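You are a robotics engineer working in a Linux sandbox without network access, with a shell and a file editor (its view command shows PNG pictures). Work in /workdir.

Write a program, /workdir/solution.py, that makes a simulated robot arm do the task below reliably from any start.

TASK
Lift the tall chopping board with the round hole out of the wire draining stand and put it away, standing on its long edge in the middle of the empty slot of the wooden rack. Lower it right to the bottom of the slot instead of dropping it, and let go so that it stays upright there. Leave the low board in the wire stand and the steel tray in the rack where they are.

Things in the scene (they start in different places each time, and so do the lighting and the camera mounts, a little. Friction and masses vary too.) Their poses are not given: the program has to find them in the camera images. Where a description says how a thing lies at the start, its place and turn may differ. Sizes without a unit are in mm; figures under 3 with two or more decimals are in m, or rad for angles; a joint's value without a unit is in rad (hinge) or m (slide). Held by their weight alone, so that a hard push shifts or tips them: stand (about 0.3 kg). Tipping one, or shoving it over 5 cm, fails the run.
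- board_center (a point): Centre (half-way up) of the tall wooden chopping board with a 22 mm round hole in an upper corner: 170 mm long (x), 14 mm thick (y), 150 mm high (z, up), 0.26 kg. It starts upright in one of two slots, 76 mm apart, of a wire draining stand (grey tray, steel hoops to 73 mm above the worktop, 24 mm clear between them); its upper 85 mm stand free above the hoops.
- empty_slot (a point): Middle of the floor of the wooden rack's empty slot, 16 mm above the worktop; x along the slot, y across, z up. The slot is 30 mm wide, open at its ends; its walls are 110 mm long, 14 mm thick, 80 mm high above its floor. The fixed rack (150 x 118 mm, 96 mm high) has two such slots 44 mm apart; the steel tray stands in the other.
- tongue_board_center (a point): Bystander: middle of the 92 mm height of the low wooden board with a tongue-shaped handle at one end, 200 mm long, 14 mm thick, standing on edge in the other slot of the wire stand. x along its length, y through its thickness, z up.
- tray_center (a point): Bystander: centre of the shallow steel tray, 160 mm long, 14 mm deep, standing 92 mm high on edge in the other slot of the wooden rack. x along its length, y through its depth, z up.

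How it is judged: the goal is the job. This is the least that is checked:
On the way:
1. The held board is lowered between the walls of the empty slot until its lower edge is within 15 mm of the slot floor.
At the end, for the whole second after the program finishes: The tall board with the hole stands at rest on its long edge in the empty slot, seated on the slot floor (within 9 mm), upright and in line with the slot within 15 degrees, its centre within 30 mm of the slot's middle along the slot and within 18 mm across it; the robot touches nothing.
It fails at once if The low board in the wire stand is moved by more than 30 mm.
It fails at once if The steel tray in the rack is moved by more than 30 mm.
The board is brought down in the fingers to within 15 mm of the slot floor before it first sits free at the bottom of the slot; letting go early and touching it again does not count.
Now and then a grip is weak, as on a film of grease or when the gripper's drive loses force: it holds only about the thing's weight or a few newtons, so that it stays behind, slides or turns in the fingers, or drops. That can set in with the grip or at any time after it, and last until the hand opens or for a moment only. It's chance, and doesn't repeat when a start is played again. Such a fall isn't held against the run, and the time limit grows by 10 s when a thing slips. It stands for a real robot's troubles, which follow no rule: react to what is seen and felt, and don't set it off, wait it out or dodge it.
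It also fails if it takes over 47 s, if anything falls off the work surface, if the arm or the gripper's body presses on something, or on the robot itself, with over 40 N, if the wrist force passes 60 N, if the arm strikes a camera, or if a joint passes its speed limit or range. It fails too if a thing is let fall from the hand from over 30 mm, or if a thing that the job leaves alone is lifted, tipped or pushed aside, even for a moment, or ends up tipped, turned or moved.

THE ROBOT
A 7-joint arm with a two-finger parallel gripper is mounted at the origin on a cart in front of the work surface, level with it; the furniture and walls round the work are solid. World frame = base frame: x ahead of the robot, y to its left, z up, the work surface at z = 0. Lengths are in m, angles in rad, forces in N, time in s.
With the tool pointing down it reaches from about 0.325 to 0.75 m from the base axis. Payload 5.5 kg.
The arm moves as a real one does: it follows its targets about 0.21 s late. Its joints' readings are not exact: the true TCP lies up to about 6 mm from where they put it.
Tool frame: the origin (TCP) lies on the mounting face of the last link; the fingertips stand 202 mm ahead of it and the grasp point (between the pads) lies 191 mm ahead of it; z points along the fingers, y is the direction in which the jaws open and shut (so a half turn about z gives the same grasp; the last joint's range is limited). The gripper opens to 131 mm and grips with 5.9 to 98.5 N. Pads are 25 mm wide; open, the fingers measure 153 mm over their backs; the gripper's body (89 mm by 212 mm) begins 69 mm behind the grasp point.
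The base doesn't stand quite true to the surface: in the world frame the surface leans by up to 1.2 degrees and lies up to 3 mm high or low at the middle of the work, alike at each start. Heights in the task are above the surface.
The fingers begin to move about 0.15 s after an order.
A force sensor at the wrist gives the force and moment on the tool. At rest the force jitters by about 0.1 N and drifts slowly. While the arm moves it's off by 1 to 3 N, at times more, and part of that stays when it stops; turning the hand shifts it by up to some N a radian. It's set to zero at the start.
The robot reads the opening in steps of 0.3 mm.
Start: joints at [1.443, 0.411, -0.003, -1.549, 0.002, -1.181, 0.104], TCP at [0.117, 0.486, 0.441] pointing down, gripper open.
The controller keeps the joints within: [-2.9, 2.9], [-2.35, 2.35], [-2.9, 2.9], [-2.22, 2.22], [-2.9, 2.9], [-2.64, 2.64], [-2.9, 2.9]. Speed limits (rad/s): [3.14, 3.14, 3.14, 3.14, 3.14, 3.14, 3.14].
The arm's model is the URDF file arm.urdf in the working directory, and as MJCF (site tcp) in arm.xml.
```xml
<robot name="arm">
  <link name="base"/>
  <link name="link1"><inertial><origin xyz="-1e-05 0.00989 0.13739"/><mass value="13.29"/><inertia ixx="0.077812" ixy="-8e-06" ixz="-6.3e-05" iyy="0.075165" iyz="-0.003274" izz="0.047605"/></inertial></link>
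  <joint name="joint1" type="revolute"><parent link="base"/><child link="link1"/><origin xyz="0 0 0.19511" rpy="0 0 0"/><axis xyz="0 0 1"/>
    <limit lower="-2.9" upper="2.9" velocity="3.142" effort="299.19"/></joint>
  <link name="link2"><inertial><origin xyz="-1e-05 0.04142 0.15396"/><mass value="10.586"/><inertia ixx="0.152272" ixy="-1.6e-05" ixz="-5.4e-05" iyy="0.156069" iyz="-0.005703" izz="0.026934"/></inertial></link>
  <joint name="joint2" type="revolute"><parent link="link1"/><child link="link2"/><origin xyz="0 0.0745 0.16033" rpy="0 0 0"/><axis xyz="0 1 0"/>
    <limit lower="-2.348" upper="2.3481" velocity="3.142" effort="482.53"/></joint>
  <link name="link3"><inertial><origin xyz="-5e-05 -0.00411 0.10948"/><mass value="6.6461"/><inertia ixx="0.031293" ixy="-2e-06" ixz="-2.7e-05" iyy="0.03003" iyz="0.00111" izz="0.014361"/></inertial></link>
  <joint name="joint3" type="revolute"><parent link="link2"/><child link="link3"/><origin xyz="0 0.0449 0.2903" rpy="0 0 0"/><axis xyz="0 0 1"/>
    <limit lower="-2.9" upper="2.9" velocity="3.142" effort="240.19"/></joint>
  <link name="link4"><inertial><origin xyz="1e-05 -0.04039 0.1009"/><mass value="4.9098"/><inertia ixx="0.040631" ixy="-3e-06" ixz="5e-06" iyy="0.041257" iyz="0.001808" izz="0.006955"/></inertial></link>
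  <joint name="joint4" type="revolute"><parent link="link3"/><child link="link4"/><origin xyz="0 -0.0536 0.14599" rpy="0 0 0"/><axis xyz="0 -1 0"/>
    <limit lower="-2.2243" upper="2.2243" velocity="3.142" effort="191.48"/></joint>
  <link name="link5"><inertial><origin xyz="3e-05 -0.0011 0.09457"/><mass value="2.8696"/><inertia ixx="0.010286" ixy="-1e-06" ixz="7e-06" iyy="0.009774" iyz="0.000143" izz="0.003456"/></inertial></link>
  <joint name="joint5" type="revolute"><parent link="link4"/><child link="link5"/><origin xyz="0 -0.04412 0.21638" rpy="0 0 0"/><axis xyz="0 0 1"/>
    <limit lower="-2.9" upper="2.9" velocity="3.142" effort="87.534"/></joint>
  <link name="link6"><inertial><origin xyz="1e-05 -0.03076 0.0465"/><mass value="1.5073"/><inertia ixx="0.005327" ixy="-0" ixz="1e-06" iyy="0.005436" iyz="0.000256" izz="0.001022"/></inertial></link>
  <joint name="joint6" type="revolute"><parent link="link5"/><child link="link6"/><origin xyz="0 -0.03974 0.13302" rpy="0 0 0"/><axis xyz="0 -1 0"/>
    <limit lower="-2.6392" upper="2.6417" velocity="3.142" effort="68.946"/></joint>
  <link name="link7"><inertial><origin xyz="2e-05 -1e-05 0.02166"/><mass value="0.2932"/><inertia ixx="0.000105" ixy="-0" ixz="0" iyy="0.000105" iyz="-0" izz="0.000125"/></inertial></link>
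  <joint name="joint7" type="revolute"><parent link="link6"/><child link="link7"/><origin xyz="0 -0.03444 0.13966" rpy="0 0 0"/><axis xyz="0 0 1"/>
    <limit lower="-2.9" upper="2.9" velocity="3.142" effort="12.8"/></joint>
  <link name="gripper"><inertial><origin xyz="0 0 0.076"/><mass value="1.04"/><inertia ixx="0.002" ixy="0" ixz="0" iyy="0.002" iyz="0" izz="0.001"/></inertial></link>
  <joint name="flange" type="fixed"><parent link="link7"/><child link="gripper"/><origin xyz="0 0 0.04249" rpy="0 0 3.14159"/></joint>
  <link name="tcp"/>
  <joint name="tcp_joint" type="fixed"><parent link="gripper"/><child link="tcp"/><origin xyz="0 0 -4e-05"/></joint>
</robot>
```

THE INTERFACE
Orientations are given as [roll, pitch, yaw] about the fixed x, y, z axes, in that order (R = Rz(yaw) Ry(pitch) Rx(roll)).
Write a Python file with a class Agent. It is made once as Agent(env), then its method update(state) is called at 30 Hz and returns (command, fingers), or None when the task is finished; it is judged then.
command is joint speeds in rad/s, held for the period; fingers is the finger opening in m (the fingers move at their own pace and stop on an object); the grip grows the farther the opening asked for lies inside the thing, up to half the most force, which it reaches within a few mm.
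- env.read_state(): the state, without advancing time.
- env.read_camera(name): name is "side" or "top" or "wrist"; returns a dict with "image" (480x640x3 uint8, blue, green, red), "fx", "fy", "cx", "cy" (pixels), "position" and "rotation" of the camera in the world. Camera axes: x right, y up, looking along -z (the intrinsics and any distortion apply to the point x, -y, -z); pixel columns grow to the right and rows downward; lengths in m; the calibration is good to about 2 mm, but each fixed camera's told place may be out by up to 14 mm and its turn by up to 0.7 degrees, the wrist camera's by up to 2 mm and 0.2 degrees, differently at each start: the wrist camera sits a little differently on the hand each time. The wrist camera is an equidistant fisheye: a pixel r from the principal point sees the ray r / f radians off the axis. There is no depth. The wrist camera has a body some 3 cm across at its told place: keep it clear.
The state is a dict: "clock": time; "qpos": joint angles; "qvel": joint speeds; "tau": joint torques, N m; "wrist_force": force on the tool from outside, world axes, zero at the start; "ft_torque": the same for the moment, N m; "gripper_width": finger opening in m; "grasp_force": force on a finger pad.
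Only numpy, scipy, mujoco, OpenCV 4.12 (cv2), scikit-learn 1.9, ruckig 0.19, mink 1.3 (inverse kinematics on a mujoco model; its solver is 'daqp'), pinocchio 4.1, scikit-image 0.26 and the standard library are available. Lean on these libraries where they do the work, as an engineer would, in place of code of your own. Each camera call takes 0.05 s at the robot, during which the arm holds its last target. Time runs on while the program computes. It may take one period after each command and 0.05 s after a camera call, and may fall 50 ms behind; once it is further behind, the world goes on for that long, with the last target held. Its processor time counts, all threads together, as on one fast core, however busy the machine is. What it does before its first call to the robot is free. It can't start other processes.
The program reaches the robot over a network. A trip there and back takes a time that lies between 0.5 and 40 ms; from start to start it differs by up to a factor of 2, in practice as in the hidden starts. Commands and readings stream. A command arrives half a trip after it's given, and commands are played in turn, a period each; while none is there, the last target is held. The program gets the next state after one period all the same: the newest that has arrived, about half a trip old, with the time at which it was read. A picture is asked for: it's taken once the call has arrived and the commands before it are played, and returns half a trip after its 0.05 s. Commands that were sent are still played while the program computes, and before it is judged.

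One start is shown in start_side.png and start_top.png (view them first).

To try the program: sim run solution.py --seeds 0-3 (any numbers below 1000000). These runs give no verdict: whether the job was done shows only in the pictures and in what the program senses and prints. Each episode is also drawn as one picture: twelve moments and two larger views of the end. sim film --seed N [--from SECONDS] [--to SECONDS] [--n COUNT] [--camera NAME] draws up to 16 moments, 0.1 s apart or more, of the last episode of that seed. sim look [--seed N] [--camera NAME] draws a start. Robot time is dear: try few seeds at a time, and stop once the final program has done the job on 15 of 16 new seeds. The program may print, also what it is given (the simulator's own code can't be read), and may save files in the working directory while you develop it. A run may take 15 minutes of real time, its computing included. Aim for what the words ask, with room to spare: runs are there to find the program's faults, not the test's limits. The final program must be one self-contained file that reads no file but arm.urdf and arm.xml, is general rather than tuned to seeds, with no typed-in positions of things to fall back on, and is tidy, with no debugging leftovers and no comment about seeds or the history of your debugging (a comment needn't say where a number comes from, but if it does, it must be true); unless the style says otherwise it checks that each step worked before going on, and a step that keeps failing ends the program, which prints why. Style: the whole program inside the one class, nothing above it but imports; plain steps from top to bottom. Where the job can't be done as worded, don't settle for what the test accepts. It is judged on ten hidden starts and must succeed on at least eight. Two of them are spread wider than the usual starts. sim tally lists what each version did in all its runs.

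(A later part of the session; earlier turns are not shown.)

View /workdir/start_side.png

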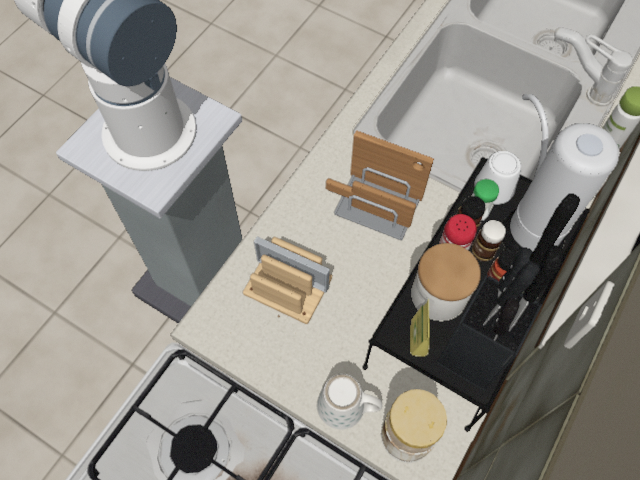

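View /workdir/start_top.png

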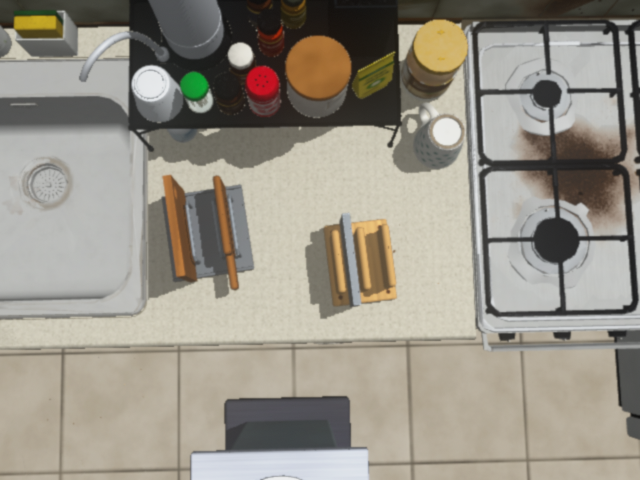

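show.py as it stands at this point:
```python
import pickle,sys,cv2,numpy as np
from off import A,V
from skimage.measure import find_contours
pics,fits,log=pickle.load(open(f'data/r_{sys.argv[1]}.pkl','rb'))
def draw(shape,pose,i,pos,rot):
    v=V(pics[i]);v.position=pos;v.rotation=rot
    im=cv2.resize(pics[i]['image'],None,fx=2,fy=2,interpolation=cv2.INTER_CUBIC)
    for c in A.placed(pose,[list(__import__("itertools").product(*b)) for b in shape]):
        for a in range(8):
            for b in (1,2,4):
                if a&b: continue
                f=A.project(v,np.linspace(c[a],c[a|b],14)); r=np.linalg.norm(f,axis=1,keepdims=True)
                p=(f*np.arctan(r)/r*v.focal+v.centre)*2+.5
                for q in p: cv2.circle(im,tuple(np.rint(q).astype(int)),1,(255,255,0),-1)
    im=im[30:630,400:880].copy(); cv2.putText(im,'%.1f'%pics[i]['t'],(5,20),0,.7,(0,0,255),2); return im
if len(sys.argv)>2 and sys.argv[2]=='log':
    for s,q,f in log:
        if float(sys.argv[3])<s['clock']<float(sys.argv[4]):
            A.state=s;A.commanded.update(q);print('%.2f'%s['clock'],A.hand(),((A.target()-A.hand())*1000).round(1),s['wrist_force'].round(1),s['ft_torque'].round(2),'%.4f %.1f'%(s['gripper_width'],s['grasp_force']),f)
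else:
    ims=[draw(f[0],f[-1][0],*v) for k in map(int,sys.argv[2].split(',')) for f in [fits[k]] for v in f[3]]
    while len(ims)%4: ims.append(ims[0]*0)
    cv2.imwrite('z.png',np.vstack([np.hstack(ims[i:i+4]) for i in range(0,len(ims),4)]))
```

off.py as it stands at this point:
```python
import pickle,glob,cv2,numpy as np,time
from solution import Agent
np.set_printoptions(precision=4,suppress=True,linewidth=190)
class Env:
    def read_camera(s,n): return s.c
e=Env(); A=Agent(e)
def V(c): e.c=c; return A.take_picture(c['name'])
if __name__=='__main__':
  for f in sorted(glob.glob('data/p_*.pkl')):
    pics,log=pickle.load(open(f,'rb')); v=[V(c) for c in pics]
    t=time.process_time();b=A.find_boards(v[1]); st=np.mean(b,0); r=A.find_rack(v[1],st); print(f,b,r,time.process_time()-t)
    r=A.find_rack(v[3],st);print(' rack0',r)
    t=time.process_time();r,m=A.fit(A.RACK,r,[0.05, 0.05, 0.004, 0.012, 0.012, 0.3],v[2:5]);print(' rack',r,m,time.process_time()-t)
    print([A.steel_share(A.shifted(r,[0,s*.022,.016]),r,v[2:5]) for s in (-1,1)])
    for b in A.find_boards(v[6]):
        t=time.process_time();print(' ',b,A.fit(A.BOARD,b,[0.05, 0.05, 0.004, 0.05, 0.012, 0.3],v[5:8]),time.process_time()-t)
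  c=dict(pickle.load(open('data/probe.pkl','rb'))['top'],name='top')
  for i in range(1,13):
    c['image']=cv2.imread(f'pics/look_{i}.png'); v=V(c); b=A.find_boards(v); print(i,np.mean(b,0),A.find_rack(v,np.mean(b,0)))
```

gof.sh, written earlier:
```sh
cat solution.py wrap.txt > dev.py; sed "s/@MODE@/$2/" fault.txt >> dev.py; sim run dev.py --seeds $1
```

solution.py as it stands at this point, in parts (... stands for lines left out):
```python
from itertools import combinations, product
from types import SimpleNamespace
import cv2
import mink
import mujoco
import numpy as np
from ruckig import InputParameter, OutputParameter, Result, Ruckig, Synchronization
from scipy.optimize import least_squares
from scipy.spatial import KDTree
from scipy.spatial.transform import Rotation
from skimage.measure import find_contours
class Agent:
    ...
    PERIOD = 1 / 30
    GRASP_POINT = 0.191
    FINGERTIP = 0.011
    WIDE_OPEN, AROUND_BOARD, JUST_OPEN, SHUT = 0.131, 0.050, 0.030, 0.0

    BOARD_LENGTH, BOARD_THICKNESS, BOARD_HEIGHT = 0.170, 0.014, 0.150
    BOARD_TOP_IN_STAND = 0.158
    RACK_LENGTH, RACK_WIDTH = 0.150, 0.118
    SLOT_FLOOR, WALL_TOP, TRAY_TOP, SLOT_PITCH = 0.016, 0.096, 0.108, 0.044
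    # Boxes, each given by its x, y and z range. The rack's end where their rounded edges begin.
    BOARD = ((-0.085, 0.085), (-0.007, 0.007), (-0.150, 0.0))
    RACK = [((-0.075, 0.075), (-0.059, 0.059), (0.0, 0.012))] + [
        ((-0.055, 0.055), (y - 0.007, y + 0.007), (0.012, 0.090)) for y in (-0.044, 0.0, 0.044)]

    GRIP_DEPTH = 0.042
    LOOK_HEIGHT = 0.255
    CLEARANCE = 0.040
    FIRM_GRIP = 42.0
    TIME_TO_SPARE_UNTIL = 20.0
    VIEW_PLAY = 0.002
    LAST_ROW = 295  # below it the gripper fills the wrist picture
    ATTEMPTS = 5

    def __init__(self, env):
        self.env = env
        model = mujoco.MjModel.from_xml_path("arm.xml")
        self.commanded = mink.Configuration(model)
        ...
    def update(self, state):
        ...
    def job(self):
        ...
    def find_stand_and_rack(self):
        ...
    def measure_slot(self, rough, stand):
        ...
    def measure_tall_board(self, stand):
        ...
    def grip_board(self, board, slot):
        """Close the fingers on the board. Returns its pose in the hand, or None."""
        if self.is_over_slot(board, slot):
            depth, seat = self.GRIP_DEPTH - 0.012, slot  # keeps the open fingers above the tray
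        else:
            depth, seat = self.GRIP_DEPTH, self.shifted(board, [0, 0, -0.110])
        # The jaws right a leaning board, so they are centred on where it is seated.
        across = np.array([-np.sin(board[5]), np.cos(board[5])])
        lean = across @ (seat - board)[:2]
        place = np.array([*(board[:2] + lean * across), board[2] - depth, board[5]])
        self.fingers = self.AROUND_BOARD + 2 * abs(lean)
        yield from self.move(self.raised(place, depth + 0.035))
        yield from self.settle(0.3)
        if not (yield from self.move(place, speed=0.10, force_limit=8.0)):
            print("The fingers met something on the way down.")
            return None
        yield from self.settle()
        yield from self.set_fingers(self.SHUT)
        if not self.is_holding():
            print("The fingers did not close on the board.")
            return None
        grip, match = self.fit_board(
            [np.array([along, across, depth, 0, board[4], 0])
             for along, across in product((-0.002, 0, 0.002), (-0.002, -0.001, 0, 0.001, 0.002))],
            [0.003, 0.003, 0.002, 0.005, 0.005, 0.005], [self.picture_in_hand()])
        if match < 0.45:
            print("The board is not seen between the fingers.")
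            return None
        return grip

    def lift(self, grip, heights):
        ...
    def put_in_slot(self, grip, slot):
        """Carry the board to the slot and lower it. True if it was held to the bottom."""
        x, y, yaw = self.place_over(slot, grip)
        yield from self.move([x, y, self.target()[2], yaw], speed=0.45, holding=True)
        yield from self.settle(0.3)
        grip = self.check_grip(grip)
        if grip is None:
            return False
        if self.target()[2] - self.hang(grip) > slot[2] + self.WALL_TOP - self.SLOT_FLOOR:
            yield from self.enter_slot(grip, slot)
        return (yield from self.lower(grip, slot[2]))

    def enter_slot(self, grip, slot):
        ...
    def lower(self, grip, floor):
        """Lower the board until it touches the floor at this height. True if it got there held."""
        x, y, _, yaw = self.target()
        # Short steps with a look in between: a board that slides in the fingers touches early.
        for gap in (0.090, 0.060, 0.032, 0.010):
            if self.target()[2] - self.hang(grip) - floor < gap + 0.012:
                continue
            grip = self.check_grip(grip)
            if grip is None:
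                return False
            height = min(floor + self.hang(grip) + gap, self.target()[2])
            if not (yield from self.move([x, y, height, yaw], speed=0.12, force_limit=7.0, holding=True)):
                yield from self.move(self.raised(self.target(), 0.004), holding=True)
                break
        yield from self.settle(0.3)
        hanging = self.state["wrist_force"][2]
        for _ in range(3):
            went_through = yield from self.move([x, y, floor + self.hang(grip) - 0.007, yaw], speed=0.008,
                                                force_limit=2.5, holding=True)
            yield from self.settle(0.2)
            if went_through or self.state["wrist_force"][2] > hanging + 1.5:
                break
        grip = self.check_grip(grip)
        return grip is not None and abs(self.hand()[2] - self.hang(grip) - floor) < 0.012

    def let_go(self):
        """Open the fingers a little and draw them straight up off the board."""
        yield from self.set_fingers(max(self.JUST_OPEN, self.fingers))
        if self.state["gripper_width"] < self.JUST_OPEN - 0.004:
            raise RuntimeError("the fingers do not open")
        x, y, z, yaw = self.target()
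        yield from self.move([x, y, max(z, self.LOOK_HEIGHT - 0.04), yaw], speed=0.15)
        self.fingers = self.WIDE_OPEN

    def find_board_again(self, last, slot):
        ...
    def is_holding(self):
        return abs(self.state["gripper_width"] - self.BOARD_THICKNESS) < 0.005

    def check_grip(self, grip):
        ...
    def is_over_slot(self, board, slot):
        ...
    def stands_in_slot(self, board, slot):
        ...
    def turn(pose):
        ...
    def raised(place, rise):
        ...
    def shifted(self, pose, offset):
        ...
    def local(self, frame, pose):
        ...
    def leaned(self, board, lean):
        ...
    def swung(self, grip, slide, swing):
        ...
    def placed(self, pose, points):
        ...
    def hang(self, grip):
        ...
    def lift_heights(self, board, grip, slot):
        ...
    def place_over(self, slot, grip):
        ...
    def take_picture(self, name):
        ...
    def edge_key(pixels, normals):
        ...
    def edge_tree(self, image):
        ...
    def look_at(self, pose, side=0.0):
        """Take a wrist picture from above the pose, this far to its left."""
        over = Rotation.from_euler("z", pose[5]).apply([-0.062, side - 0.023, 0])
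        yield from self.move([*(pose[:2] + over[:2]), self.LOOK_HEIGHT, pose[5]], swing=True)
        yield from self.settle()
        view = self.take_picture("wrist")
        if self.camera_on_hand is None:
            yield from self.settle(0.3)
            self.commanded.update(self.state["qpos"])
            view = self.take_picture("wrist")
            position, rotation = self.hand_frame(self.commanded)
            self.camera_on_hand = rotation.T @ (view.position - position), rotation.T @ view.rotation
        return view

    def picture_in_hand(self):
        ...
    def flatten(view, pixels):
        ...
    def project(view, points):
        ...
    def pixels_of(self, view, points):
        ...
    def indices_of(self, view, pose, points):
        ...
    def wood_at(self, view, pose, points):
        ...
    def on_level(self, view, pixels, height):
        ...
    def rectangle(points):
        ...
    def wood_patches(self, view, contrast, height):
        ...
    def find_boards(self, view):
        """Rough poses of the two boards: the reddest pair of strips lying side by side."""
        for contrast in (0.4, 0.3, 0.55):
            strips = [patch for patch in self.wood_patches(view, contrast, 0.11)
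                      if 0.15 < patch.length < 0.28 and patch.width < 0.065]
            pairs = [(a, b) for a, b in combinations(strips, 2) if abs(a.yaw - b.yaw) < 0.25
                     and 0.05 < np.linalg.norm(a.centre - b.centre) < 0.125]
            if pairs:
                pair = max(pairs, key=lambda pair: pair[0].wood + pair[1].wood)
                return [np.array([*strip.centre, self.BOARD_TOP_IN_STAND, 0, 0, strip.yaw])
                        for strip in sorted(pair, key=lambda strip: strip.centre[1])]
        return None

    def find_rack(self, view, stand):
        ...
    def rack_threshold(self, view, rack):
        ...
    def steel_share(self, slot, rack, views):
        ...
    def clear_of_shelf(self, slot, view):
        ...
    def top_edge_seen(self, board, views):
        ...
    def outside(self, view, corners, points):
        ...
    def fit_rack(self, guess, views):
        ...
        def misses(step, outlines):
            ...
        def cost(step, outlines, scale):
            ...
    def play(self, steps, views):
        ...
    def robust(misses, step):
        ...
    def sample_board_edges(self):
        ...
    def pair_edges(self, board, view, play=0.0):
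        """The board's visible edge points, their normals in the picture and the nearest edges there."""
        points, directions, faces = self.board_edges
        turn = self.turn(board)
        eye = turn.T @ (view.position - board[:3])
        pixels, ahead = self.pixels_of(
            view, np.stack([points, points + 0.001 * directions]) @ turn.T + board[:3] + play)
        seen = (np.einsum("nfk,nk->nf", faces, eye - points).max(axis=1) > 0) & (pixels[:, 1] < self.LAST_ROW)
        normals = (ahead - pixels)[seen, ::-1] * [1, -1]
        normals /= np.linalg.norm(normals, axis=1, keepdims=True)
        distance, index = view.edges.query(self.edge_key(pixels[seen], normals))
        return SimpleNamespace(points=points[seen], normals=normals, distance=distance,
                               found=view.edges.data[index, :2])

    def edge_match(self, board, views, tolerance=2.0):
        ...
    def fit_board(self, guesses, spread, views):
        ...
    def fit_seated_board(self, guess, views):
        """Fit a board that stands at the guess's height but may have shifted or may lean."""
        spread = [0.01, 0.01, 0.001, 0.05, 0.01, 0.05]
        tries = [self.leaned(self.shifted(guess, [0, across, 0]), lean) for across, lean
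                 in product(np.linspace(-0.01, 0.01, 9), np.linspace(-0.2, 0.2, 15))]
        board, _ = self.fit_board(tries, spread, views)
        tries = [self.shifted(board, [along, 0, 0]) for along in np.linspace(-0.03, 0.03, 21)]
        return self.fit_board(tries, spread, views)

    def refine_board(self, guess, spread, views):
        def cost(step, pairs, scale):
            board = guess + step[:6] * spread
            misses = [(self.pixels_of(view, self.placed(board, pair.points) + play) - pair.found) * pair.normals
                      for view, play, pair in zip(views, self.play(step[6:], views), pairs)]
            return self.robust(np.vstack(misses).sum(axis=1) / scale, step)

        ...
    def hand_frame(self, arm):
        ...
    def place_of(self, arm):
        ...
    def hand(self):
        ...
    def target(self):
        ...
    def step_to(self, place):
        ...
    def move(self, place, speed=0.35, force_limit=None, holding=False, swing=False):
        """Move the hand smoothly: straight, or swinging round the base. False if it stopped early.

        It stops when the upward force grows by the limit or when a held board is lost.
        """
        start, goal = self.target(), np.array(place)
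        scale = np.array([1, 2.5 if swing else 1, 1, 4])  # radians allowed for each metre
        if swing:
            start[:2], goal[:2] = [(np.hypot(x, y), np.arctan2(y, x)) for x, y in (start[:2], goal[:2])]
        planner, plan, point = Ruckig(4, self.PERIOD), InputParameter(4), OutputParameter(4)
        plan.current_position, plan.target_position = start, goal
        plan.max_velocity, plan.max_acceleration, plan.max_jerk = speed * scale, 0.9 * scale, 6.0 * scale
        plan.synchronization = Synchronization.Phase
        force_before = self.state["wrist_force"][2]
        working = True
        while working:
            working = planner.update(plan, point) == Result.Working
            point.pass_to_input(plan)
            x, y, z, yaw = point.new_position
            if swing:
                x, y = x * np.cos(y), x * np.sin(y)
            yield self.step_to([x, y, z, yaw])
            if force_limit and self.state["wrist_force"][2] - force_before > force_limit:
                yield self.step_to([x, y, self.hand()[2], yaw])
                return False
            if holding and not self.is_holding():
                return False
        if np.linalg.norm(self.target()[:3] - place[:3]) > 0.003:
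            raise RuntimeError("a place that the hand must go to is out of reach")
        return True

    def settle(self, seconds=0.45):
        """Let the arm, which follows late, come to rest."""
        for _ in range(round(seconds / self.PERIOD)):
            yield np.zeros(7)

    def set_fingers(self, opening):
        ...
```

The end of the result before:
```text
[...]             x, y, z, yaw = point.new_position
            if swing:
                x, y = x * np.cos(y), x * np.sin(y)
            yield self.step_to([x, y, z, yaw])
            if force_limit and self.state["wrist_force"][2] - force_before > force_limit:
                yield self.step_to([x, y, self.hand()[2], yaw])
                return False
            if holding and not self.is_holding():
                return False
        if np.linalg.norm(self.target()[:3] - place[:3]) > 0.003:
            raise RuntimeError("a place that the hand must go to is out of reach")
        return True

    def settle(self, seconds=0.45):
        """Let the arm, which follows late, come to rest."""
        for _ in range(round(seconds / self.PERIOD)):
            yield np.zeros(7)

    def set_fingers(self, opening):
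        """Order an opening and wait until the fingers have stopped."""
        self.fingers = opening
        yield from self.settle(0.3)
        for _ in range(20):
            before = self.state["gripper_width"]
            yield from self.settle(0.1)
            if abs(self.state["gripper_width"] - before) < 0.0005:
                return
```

```bash
cd /workdir; sim film --seed 17 --from 18.3 --to 19.4 --n 12 --camera wrist
```

```text
picture: /workdir/pics/part_0_17.png
```

View /workdir/pics/part_0_17.png

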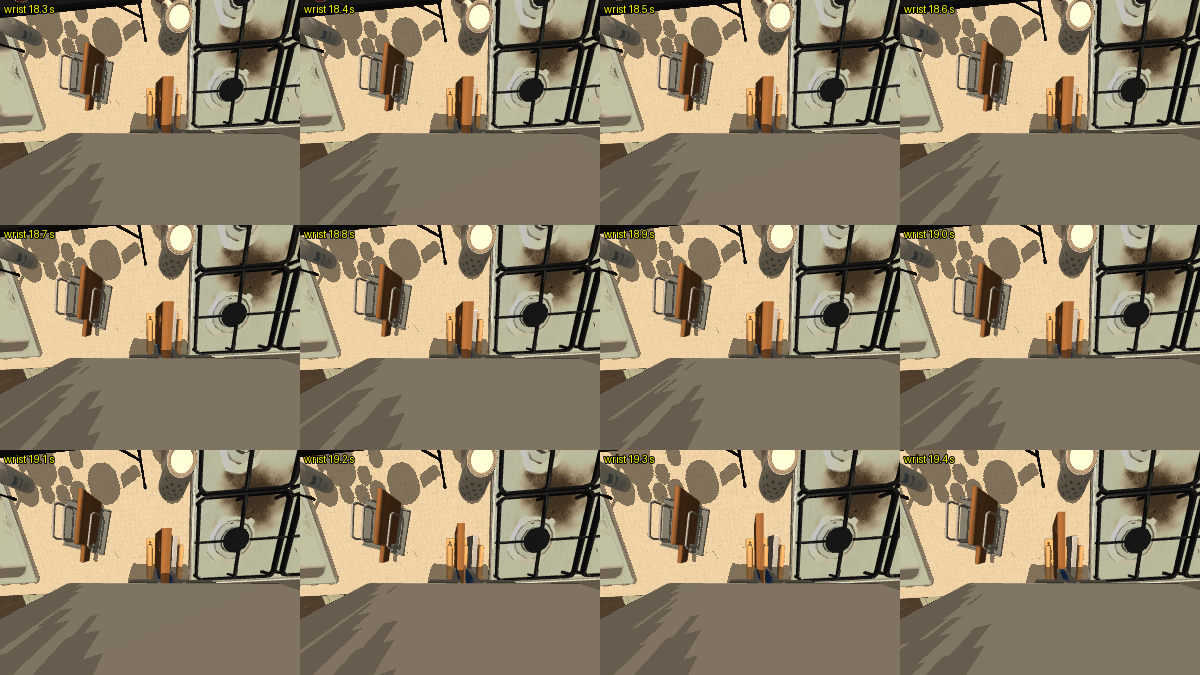

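```bash
cd /workdir; python - <<'E'
s=open('solution.py').read()
def between(a,b,new):
    global s
    i=s.index(a); j=s.index(b,i); s=s[:i]+new+s[j:]
def rep(a,b):
    global s
    assert a in s,a; s=s.replace(a,b)
between("        # Short steps with a look","        yield from self.settle(0.3)\n        hanging",'''        # Short steps with a look in between: a board that slides in the fingers touches early.
        while self.target()[2] - self.hang(grip) - floor > 0.012:
            grip = self.check_grip(grip)
            if grip is None:
                return False
            z = self.target()[2]
            height = min(z, max(z - 0.029, floor + self.hang(grip) + 0.010))
            # Slowly where the fingertips would land on the board, should it drop out of them.
            tips_over_top = z - self.FINGERTIP - floor - self.BOARD_HEIGHT
            speed = 0.035 if -0.003 < tips_over_top < 0.040 else 0.12
            if not (yield from self.move([x, y, height, yaw], speed, force_limit=7.0, holding=True)):
                yield from self.halt(rise=0.004)
                break
''')
rep("if went_through or self.state[\"wrist_force\"][2] > hanging + 1.5:","if went_through or not self.is_holding() or self.state[\"wrist_force\"][2] > hanging + 1.5:")
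rep('''                yield self.step_to([x, y, self.hand()[2], yaw])
                return False
            if holding and not self.is_holding():
''','''                yield from self.halt()
                return False
            if holding and not self.is_holding():
                yield from self.halt(rise=0.010)
''')
rep("    def settle(",'''    def halt(self, rise=0.0):
        """Stop going down at once: the target runs ahead of the hand, so take it back."""
        x, y, z, yaw = self.target()
        yield self.step_to([x, y, max(z, self.hand()[2] + rise), yaw])

    def settle(''')
rep('''        yield from self.set_fingers(max(self.JUST''','''        yield from self.halt()
        yield from self.set_fingers(max(self.JUST''')
rep('''return abs(self.state["gripper_width"] - self.BOARD_THICKNESS) < 0.005''','''return -0.002 < self.state["gripper_width"] - self.BOARD_THICKNESS < 0.004''')
rep("np.linspace(-0.03, 0.03, 21)","np.linspace(-0.048, 0.048, 33)")
rep("# Boxes, each given by its x, y and z range. The rack's end where their rounded edges begin.","# Boxes as x, y and z ranges. The rack's boxes stop where their rounded top edges begin.")
rep("    FIRM_GRIP = 42.0\n    TIME_TO_SPARE_UNTIL = 20.0\n    VIEW_PLAY = 0.002\n","    FIRM_GRIP = 42.0  # pad force below which the gripper's drive has lost force\n    TIME_TO_SPARE_UNTIL = 20.0  # after this, only a board that slides is gripped afresh\n    VIEW_PLAY = 0.002  # how far play in the joints may shift the wrist camera\n")
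rep("    GRIP_DEPTH = 0.042\n    LOOK_HEIGHT = 0.255\n    CLEARANCE = 0.040\n","    GRIP_DEPTH = 0.042  # grasp point below the board's top edge\n    LOOK_HEIGHT = 0.255  # hand height for wrist pictures of the worktop\n    CLEARANCE = 0.040  # carried board above the tray\n")
rep("        if self.camera_on_hand is None:\n","        if self.camera_on_hand is None:\n            # First time at rest: align the joint targets with the readings, note the camera's mount.\n")
open('solution.py','w').write(s)
E
sed -i "s/s.dur=0.3/s.dur=0.13/" fault.txt; sh gof.sh 17 low;  sed -i "s/+1.15; s.dur=99/+1.5; s.dur=0.13/" fault.txt; sh gof.sh 18 midlift
```

```text
seed 17: ran (42.36 s, 0.52 s of it while the program computed)
  peaks (forces smoothed over 0.04 s; joint_speed as a share of its limit): {'wrist_N': 6.96, 'joint_speed': 0.37}
  printed:
    6.03 rack [ 0.463  -0.2667  0.001  -0.0171  0.0004 -0.069 ] 0.82
    10.29 board [ 0.5888 -0.0444  0.1555 -0.0093  0.0056 -0.3358] 0.59
    10.29 board [ 0.5938  0.0366  0.1559 -0.0225 -0.0058 -0.3282] 0.93
    13.60 board [-0.0004 -0.0002  0.0427  0.0004 -0.006  -0.0001] 0.91
    15.66 board [-0.0004 -0.0002  0.0369 -0.0005 -0.0162 -0.0002] 0.90
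    The grip is weak: setting the board back down.
    16.38 board [-0.0006 -0.0001  0.0224 -0.0015 -0.019  -0.0002] 0.89
    21.21 lowered True err 13.6 mm F [0.899  0.1883 5.5238] grasp 49
    24.99 board [ 0.5939  0.0339  0.1566 -0.0179 -0.0078 -0.3329] 0.95
    24.99 board [ 0.5939  0.0339  0.157  -0.0177 -0.0094 -0.3326] 0.96
    The board is not put away yet: gripping it afresh.
    28.30 board [-0.0003 -0.0001  0.0422  0.0015 -0.0097 -0.0011] 0.90
    36.97 lowered True err 1.6 mm F [0.7146 1.5751 7.3234] grasp 49
    40.83 board [ 0.4648 -0.2383  0.1669 -0.0383  0.0013 -0.0741] 0.99
    40.83 board [ 0.4648 -0.2383  0.167  -0.0383  0.0017 -0.0741] 0.99
    Done: the board stands in the slot.
    log 844790
seed 17 drawn, picture: /workdir/pics/film_26_17.png
1 run
seed 18: ran (47.76 s, 0.78 s of it while the program computed)
  peaks (forces smoothed over 0.04 s; joint_speed as a share of its limit): {'wrist_N': 14.68, 'joint_speed': 0.33}
  printed:
    5.28 rack [ 0.4618  0.0436 -0.0028 -0.0215 -0.0056 -0.2125] 0.76
    9.13 board [ 0.535  -0.2044  0.1596 -0.0239 -0.0002 -0.0175] 0.99
    9.13 board [ 0.5243 -0.1305  0.1491  0.0018 -0.0041 -0.0132] 0.57
    12.62 board [ 0.0011 -0.0007  0.0423  0.0041 -0.0008 -0.0012] 0.91
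    The board slipped out of the fingers.
    17.64 board [ 0.5352 -0.2021  0.1592 -0.0204 -0.0037 -0.0209] 0.53
    17.64 board [ 0.583  -0.2031  0.1594 -0.0216 -0.0004 -0.0229] 0.71
    The board is not put away yet: gripping it afresh.
    21.10 board [ 0.0011 -0.0003  0.0421 -0.0012 -0.0002  0.0035] 0.71
    21.92 board [ 0.0001 -0.0003  0.0421 -0.0007 -0.0249  0.0039] 0.72
    23.18 board [-0.0034 -0.0003  0.0403 -0.0014 -0.0734  0.004 ] 0.72
    24.83 board [ 0.0017 -0.0003  0.0448 -0.0012 -0.0009  0.0036] 0.77
    26.22 board [ 0.0038 -0.0003  0.045  -0.0007  0.0283  0.0034] 0.76
    27.30 board [ 0.0045 -0.0003  0.045  -0.0006  0.0187  0.0038] 0.76
    29.88 board [ 0.0038 -0.0003  0.0449 -0.0011  0.0183  0.0033] 0.75
    29.88 lowered True err 0.6 mm F [-1.4401  0.2283  7.5552] grasp 49
    33.82 board [ 0.466   0.0681  0.1629 -0.026  -0.0061 -0.2232] 0.65
    33.82 board [ 0.497   0.061   0.163  -0.0176 -0.0056 -0.2239] 0.93
    The board is not put away yet: gripping it afresh.
    37.12 board [-0.0004 -0.0007  0.0309  0.0049 -0.0052 -0.0017] 0.91
    42.35 lowered True err 0.3 mm F [-3.2396  1.1657 14.1529] grasp 49
    log 48096
    46.18 board [ 0.4668  0.0695  0.1631 -0.0247 -0.0046 -0.2138] 0.93
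    46.18 board [ 0.4669  0.0694  0.1633 -0.0246 -0.004  -0.2137] 0.93
    Done: the board stands in the slot.
    log 48096
seed 18 drawn, picture: /workdir/pics/film_27_18.png
1 run
```

```bash
cd /workdir; sed -i 's/im\[30:630/im[0:660/' show.py; python show.py 48096 5,6,8,14
```

View /workdir/z.png

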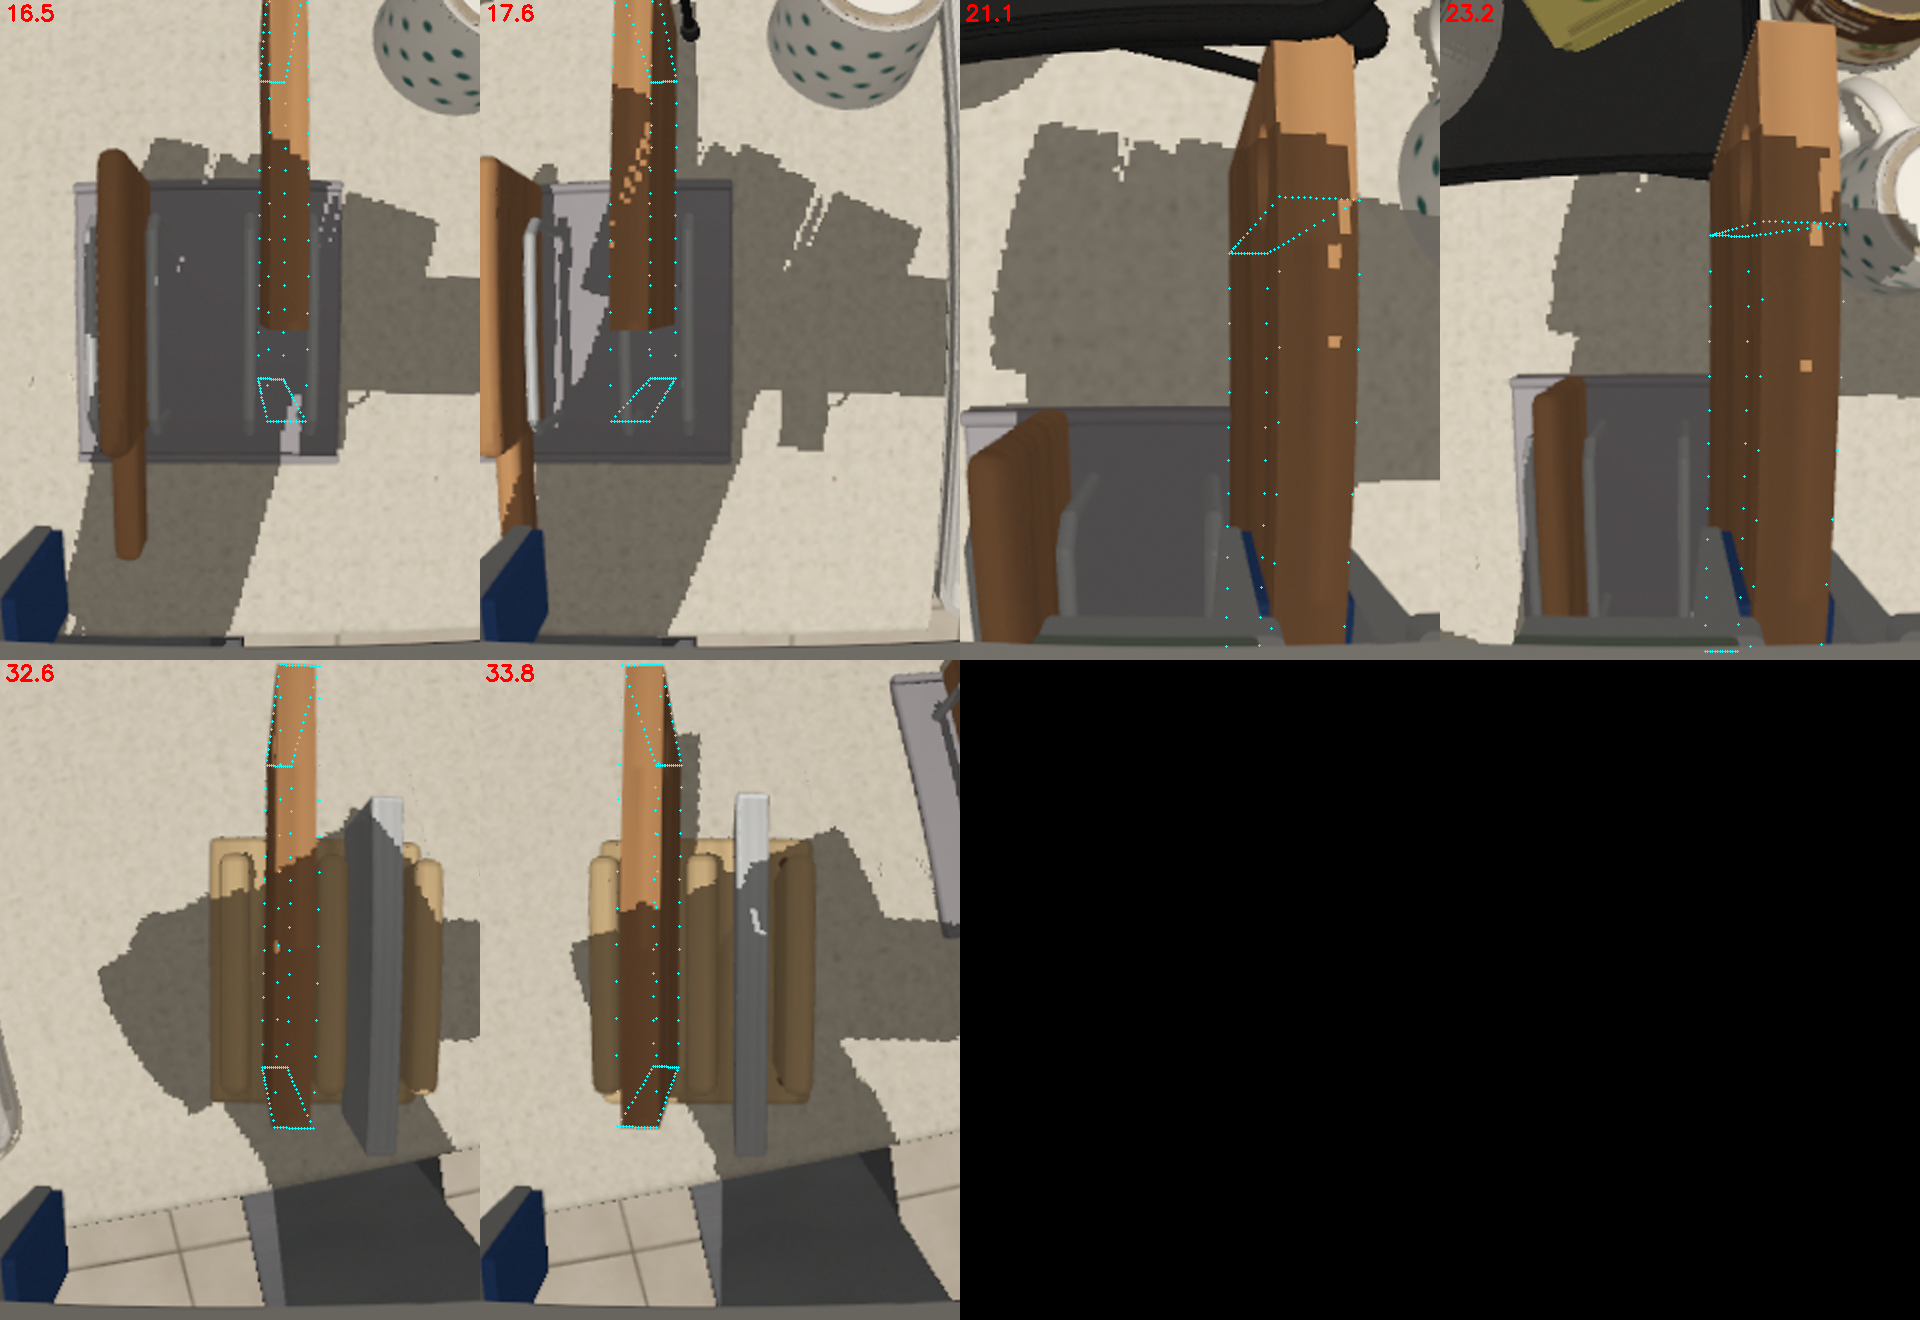

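```bash
cd /workdir; python - <<'E'
s=open('solution.py').read()
def rep(a,b):
    global s
    assert a in s,a; s=s.replace(a,b)
rep("np.linspace(-0.048, 0.048, 33)","np.linspace(-0.105, 0.105, 71)")
rep('''        seen = (np.einsum("nfk,nk->nf", faces, eye - points).max(axis=1) > 0) & (pixels[:, 1] < self.LAST_ROW)
''','''        facing = np.einsum("nfk,nk->nf", faces, eye - points).max(axis=1) > 0
        seen = facing & (pixels[:, 1] > 0) & (pixels[:, 1] < self.LAST_ROW)
''')
rep('''            [np.array([along, across, depth, 0, board[4], 0])
             for along, across in product((-0.002, 0, 0.002), (-0.002, -0.001, 0, 0.001, 0.002))],''','''            [np.array([along, across, depth, 0, board[4], 0])
             for along, across in product(np.linspace(-0.02, 0.02, 21), np.linspace(-0.002, 0.002, 5))],''')
rep("the reddest pair of strips","the most wood-coloured pair of strips")
rep('''            misses = [(self.pixels_of(view, self.placed(board, pair.points) + play) - pair.found) * pair.normals
                      for view, play, pair in zip(views, self.play(step[6:], views), pairs)]''','''            misses = [(self.pixels_of(view, self.placed(board, pair.points) + play) - pair.found)
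                      * pair.normals for view, play, pair in zip(views, self.play(step[6:], views), pairs)]''')
open('solution.py','w').write(s)
E
python - <<'E'
import pickle,numpy as np,glob
from itertools import product
from off import A,V
p,f,l=pickle.load(open('data/r_48096.pkl','rb'))
print(A.fit_seated_board(f[1][-1][0],[V(p[i]) for i,_,_ in f[5][3]]))
for n in sorted(glob.glob('data/r_*')):
    p,f,l=pickle.load(open(n,'rb'));i,a,b=f[3][3][0];v=V(p[i]);v.position=a;v.rotation=b
    print(A.fit_board([np.array([x,y,.042,0,0,0]) for x,y in product(np.linspace(-0.02, 0.02, 21), np.linspace(-0.002, 0.002, 5))],[0.003, 0.003, 0.002, 0.005, 0.005, 0.005],[v]))
E
python t6.py | grep final | awk '{print}' | cut -c1-75 | head -40; sim run solution.py --seeds 100-105
```

```text
(array([ 0.6157, -0.2038,  0.1595, -0.0218,  0.0056, -0.0225]), np.float64(0.9955445077207897))
(array([ 0.0014, -0.001 ,  0.0425, -0.0035,  0.0017, -0.0002]), np.float64(0.9137931034482759))
(array([ 0.0003, -0.0013,  0.044 ,  0.0057, -0.0002, -0.0003]), np.float64(0.9122807017543859))
(array([ 0.0015,  0.0001,  0.0424, -0.0018, -0.0001,  0.0004]), np.float64(0.9092189085096277))
(array([-0.0001, -0.0005,  0.0433,  0.0012, -0.0001,  0.0004]), np.float64(0.9046446639041107))
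(array([ 0.0022,  0.0003,  0.043 , -0.0074,  0.001 ,  0.0008]), np.float64(0.9017970469552191))
(array([-0.0004,  0.0012,  0.0419, -0.003 , -0.0009,  0.0007]), np.float64(0.9014366851205478))
(array([ 0.0012, -0.0008,  0.0432, -0.0029, -0.0001, -0.0005]), np.float64(0.9082255316895487))
(array([ 0.0011, -0.0007,  0.0423,  0.0041, -0.0006, -0.0011]), np.float64(0.91302301584261))
(array([ 0.0015, -0.0006,  0.0424, -0.0019,  0.0017, -0.0005]), np.float64(0.9062588386462036))
(array([-0.0004, -0.0009,  0.0433,  0.0044, -0.0017, -0.0001]), np.float64(0.9139491867464071))
(array([ 0.0002,  0.0012,  0.0422,  0.0025, -0.0002, -0.0006]), np.float64(0.9173101370064187))
(array([ 0.0014, -0.0001,  0.0423, -0.0024,  0.0004,  0.001 ]), np.float64(0.8934926230236945))
(array([ 0.0008, -0.0014,  0.0425,  0.0004,  0.0001, -0.0018]), np.float64(0.9060218869249194))
(array([-0.0003,  0.0015,  0.0421, -0.0018, -0.0008,  0.0006]), np.float64(0.9122807017543859))
(array([-0.0003, -0.0002,  0.0427,  0.0005, -0.0005, -0.0002]), np.float64(0.9016103847437644))
(array([ 0.0024, -0.0011,  0.0433, -0.0016,  0.    ,  0.0003]), np.float64(0.9166666666666666))
(array([ 0.001 ,  0.0003,  0.043 , -0.0065, -0.0001,  0.0003]), np.float64(0.9101000177261003))
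(array([ 0.0015, -0.0003,  0.0426, -0.0017,  0.0004, -0.0005]), np.float64(0.8932475387978944))
  final [-0.6  1.1  0.1] [ 0.0056  0.0029 -0.0031] 0.65 1.00 0.98s
  final [-1.7  2.4 -0.6] [-0.0025  0.001  -0.0035] 0.64 1.00 0.89s
  final [-1.6  1.7  1.8] [-0.0081  0.0013 -0.0014] 1.00 1.00 0.97s
  final [ 1.1  8.8 -0.9] [ 0.2055 -0.0059  0.003 ] 0.51 0.00 0.97s
  final [-2.1 -1.7  0.5] [ 0.2452 -0.004   0.0038] 0.53 0.00 1.03s
  final [-0.2  0.4  1.1] [ 0.0115  0.0019 -0.0026] 0.73 1.00 1.26s
  final [-0.9 -0.1  1.3] [ 0.0068 -0.0006 -0.0011] 0.98 1.00 1.00s
  final [-0.6 -1.   0.4] [-0.0013  0.0002 -0.0006] 0.99 1.00 0.94s
  final [-0.6 -0.5  0. ] [-0.0062  0.0008 -0.0002] 0.96 1.00 1.05s
  final [-0.  -0.7  2. ] [-0.0152  0.001  -0.0015] 0.94 1.00 1.07s
  final [ -9.6 -12.3   0.1] [ 0.2138 -0.0178 -0.0171] 0.55 0.47 1.19s
  final [31.7 -0.5  0.1] [ 0.0039 -0.     -0.0114] 0.93 1.00 1.04s
  final [0.2 0.3 0.6] [-0.003   0.0015 -0.0013] 0.93 1.00 0.88s
  final [-17.   -2.    0.3] [ 0.      0.0032 -0.005 ] 0.97 1.00 0.87s
  final [-0.   0.7  0.6] [-0.0146 -0.0005 -0.0015] 0.98 1.00 0.90s
  final [ 0.6  0.  -0.4] [ 0.0007  0.0007 -0.003 ] 1.00 1.00 1.03s
  final [ 0.3 -2.2  0.5] [-0.0137 -0.0023 -0.0024] 0.78 1.00 1.07s
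  final [-9.5  2.7 -0.3] [ 0.1871 -0.0058 -0.0014] 0.52 0.00 1.22s
  final [ 0.8 -1.   0.7] [-0.0144  0.0013 -0.0001] 0.97 1.00 1.01s
  final [43.8 -3.6  0.3] [-0.1618  0.007   0.0046] 0.62 0.00 1.06s
  final [-0.7 -1.6  0.8] [ 0.0011  0.0043 -0.0018] 0.98 1.00 0.93s
  final [-29.2  13.2  -0.1] [-0.0603  0.016  -0.0308] 0.49 0.00 1.04s
  final [-0.5  0.4  0.5] [-0.0212  0.0013 -0.0051] 0.99 1.00 0.89s
  final [ 0.3 -1.3 -0.3] [ 0.0106 -0.0019 -0.0025] 1.00 1.00 0.98s
  final [-1.3 -0.5  2.3] [-0.0057  0.0006 -0.0045] 0.95 1.00 0.91s
  final [-0.3 -0.3  0.5] [ 0.0109  0.0004 -0.0005] 0.92 1.00 0.87s
seed 100: ran (28.59 s, 0.37 s of it while the program computed)
  peaks (forces smoothed over 0.04 s; joint_speed as a share of its limit): {'wrist_N': 10.36, 'joint_speed': 0.29}
  printed:
    Done: the board stands in the slot.
seed 101: ran (26.83 s, 0.45 s of it while the program computed)
  peaks (forces smoothed over 0.04 s; joint_speed as a share of its limit): {'wrist_N': 7.95, 'joint_speed': 0.41}
  printed:
    Done: the board stands in the slot.
seed 102: ran (27.13 s, 0.38 s of it while the program computed)
  peaks (forces smoothed over 0.04 s; joint_speed as a share of its limit): {'wrist_N': 8.48, 'joint_speed': 0.28}
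  printed:
    Done: the board stands in the slot.
seed 103: ran (26.28 s, 0.38 s of it while the program computed)
  peaks (forces smoothed over 0.04 s; joint_speed as a share of its limit): {'wrist_N': 9.09, 'joint_speed': 0.28}
  printed:
    Done: the board stands in the slot.
seed 104: ran (28.6 s, 0.43 s of it while the program computed)
  peaks (forces smoothed over 0.04 s; joint_speed as a share of its limit): {'wrist_N': 7.42, 'joint_speed': 0.31}
  printed:
    Done: the board stands in the slot.
seed 105: ran (27.17 s, 0.5 s of it while the program computed)
  peaks (forces smoothed over 0.04 s; joint_speed as a share of its limit): {'wrist_N': 10.64, 'joint_speed': 0.28}
  printed:
    Done: the board stands in the slot.
seed 100 drawn, picture: /workdir/pics/film_33_100.png
seed 101 drawn, picture: /workdir/pics/film_33_101.png
seed 102 drawn, picture: /workdir/pics/film_33_102.png
seed 103 drawn, picture: /workdir/pics/film_33_103.png
seed 104 drawn, picture: /workdir/pics/film_33_104.png
seed 105 drawn, picture: /workdir/pics/film_33_105.png
6 run
```

```bash
cd /workdir; sim run solution.py --seeds 106-115 | grep -v drawn; python -c "
import cv2,numpy as np,glob
im=[cv2.imread(glob.glob(f'pics/film_*_{s}.png')[-1])[675:975,130:510] for s in range(100,116)]
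cv2.imwrite('z.png',np.vstack([np.hstack(im[i:i+4]) for i in range(0,16,4)]))"
```

View /workdir/z.png

```text
seed 106: ran (26.91 s, 0.36 s of it while the program computed)
  peaks (forces smoothed over 0.04 s; joint_speed as a share of its limit): {'wrist_N': 7.66, 'joint_speed': 0.28}
  printed:
    Done: the board stands in the slot.
seed 107: ran (28.2 s, 0.38 s of it while the program computed)
  peaks (forces smoothed over 0.04 s; joint_speed as a share of its limit): {'wrist_N': 6.5, 'joint_speed': 0.33}
  printed:
    Done: the board stands in the slot.
seed 108: ran (27.88 s, 0.38 s of it while the program computed)
  peaks (forces smoothed over 0.04 s; joint_speed as a share of its limit): {'wrist_N': 8.74, 'joint_speed': 0.28}
  printed:
    Done: the board stands in the slot.
seed 109: ran (26.48 s, 0.44 s of it while the program computed)
  peaks (forces smoothed over 0.04 s; joint_speed as a share of its limit): {'wrist_N': 12.53, 'joint_speed': 0.28}
  printed:
    Done: the board stands in the slot.
seed 110: ran (26.35 s, 0.42 s of it while the program computed)
  peaks (forces smoothed over 0.04 s; joint_speed as a share of its limit): {'wrist_N': 10.02, 'joint_speed': 0.28}
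  printed:
    Done: the board stands in the slot.
seed 111: ran (27.98 s, 0.47 s of it while the program computed)
  peaks (forces smoothed over 0.04 s; joint_speed as a share of its limit): {'wrist_N': 9.57, 'joint_speed': 0.28}
  printed:
    Done: the board stands in the slot.
seed 112: ran (27.76 s, 0.42 s of it while the program computed)
  peaks (forces smoothed over 0.04 s; joint_speed as a share of its limit): {'wrist_N': 5.8, 'joint_speed': 0.39}
  printed:
    Done: the board stands in the slot.
seed 113: ran (28.35 s, 0.4 s of it while the program computed)
  peaks (forces smoothed over 0.04 s; joint_speed as a share of its limit): {'wrist_N': 9.54, 'joint_speed': 0.28}
  printed:
    Done: the board stands in the slot.
seed 114: ran (27.12 s, 0.51 s of it while the program computed)
  peaks (forces smoothed over 0.04 s; joint_speed as a share of its limit): {'wrist_N': 15.35, 'joint_speed': 0.33}
  printed:
    Done: the board stands in the slot.
seed 115: ran (26.97 s, 0.34 s of it while the program computed)
  peaks (forces smoothed over 0.04 s; joint_speed as a share of its limit): {'wrist_N': 16.58, 'joint_speed': 0.29}
  printed:
    Done: the board stands in the slot.
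10 run
```

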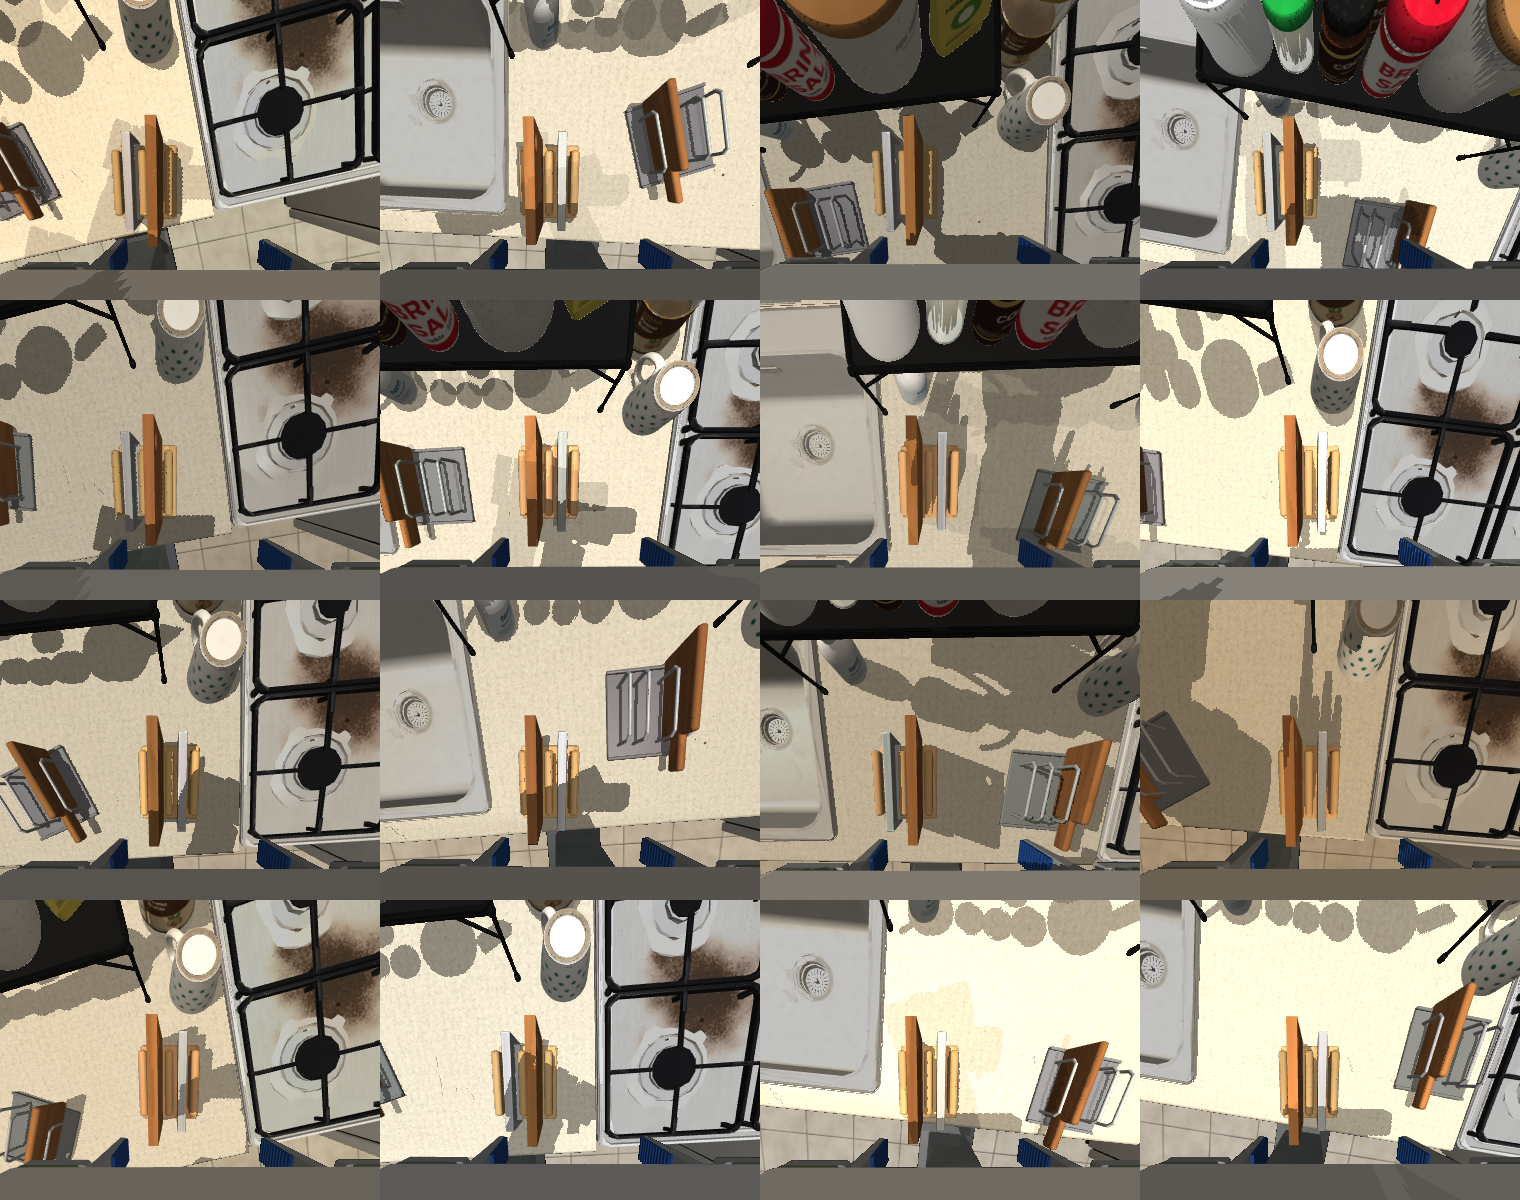

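```bash
cd /workdir; sim tally; mkdir -p dev && mv probe.py dev.py off.py show.py t?.py v*.py *.txt *.sh data m*.png v?.png w.png z*.png dev/ 2>/dev/null; rm -rf __pycache__; ls; grep -n -i "seed\|debug" solution.py; wc -l solution.py
```

```text
versions 1-6: 16 runs
version 7, dev.py: 1 runs, on seeds 11; peak wrist force 10 N, highest fall 0 mm, largest shift of a thing to be left alone 0 mm
version 8, dev.py: 1 runs, on seeds 12; peak wrist force 8 N, highest fall 0 mm, largest shift of a thing to be left alone 0 mm
version 9, dev.py: 1 runs, on seeds 13; peak wrist force 4 N, highest fall 0 mm, largest shift of a thing to be left alone 1 mm
version 10, dev.py: 1 runs, on seeds 14; peak wrist force 3 N, highest fall 0 mm, largest shift of a thing to be left alone 0 mm
version 11, dev.py: 1 runs, on seeds 15; peak wrist force 7 N, highest fall 0 mm, largest shift of a thing to be left alone 0 mm
version 12, dev.py: 1 runs, on seeds 14; peak wrist force 3 N, highest fall 5 mm, largest shift of a thing to be left alone 0 mm
version 13, dev.py: 1 runs, on seeds 15; peak wrist force 7 N, highest fall 0 mm, largest shift of a thing to be left alone 0 mm
version 14, dev.py: 1 runs, on seeds 16; peak wrist force 4 N, highest fall 22 mm, largest shift of a thing to be left alone 0 mm
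version 15, dev.py: 1 runs, on seeds 17; peak wrist force 67 N, highest fall 42 mm, largest shift of a thing to be left alone 0 mm
version 16, dev.py: 1 runs, on seeds 17; peak wrist force 7 N, highest fall 3 mm, largest shift of a thing to be left alone 2 mm
version 17, dev.py: 1 runs, on seeds 18; peak wrist force 15 N, highest fall 79 mm, largest shift of a thing to be left alone 0 mm
version 18, solution.py as it stands: 16 runs, on seeds 100-115; peak wrist force 17 N, highest fall 0 mm, largest shift of a thing to be left alone 2 mm
arm.urdf
arm.xml
dev
pics
solution.py
start_side.png
start_top.png
687 solution.py
```

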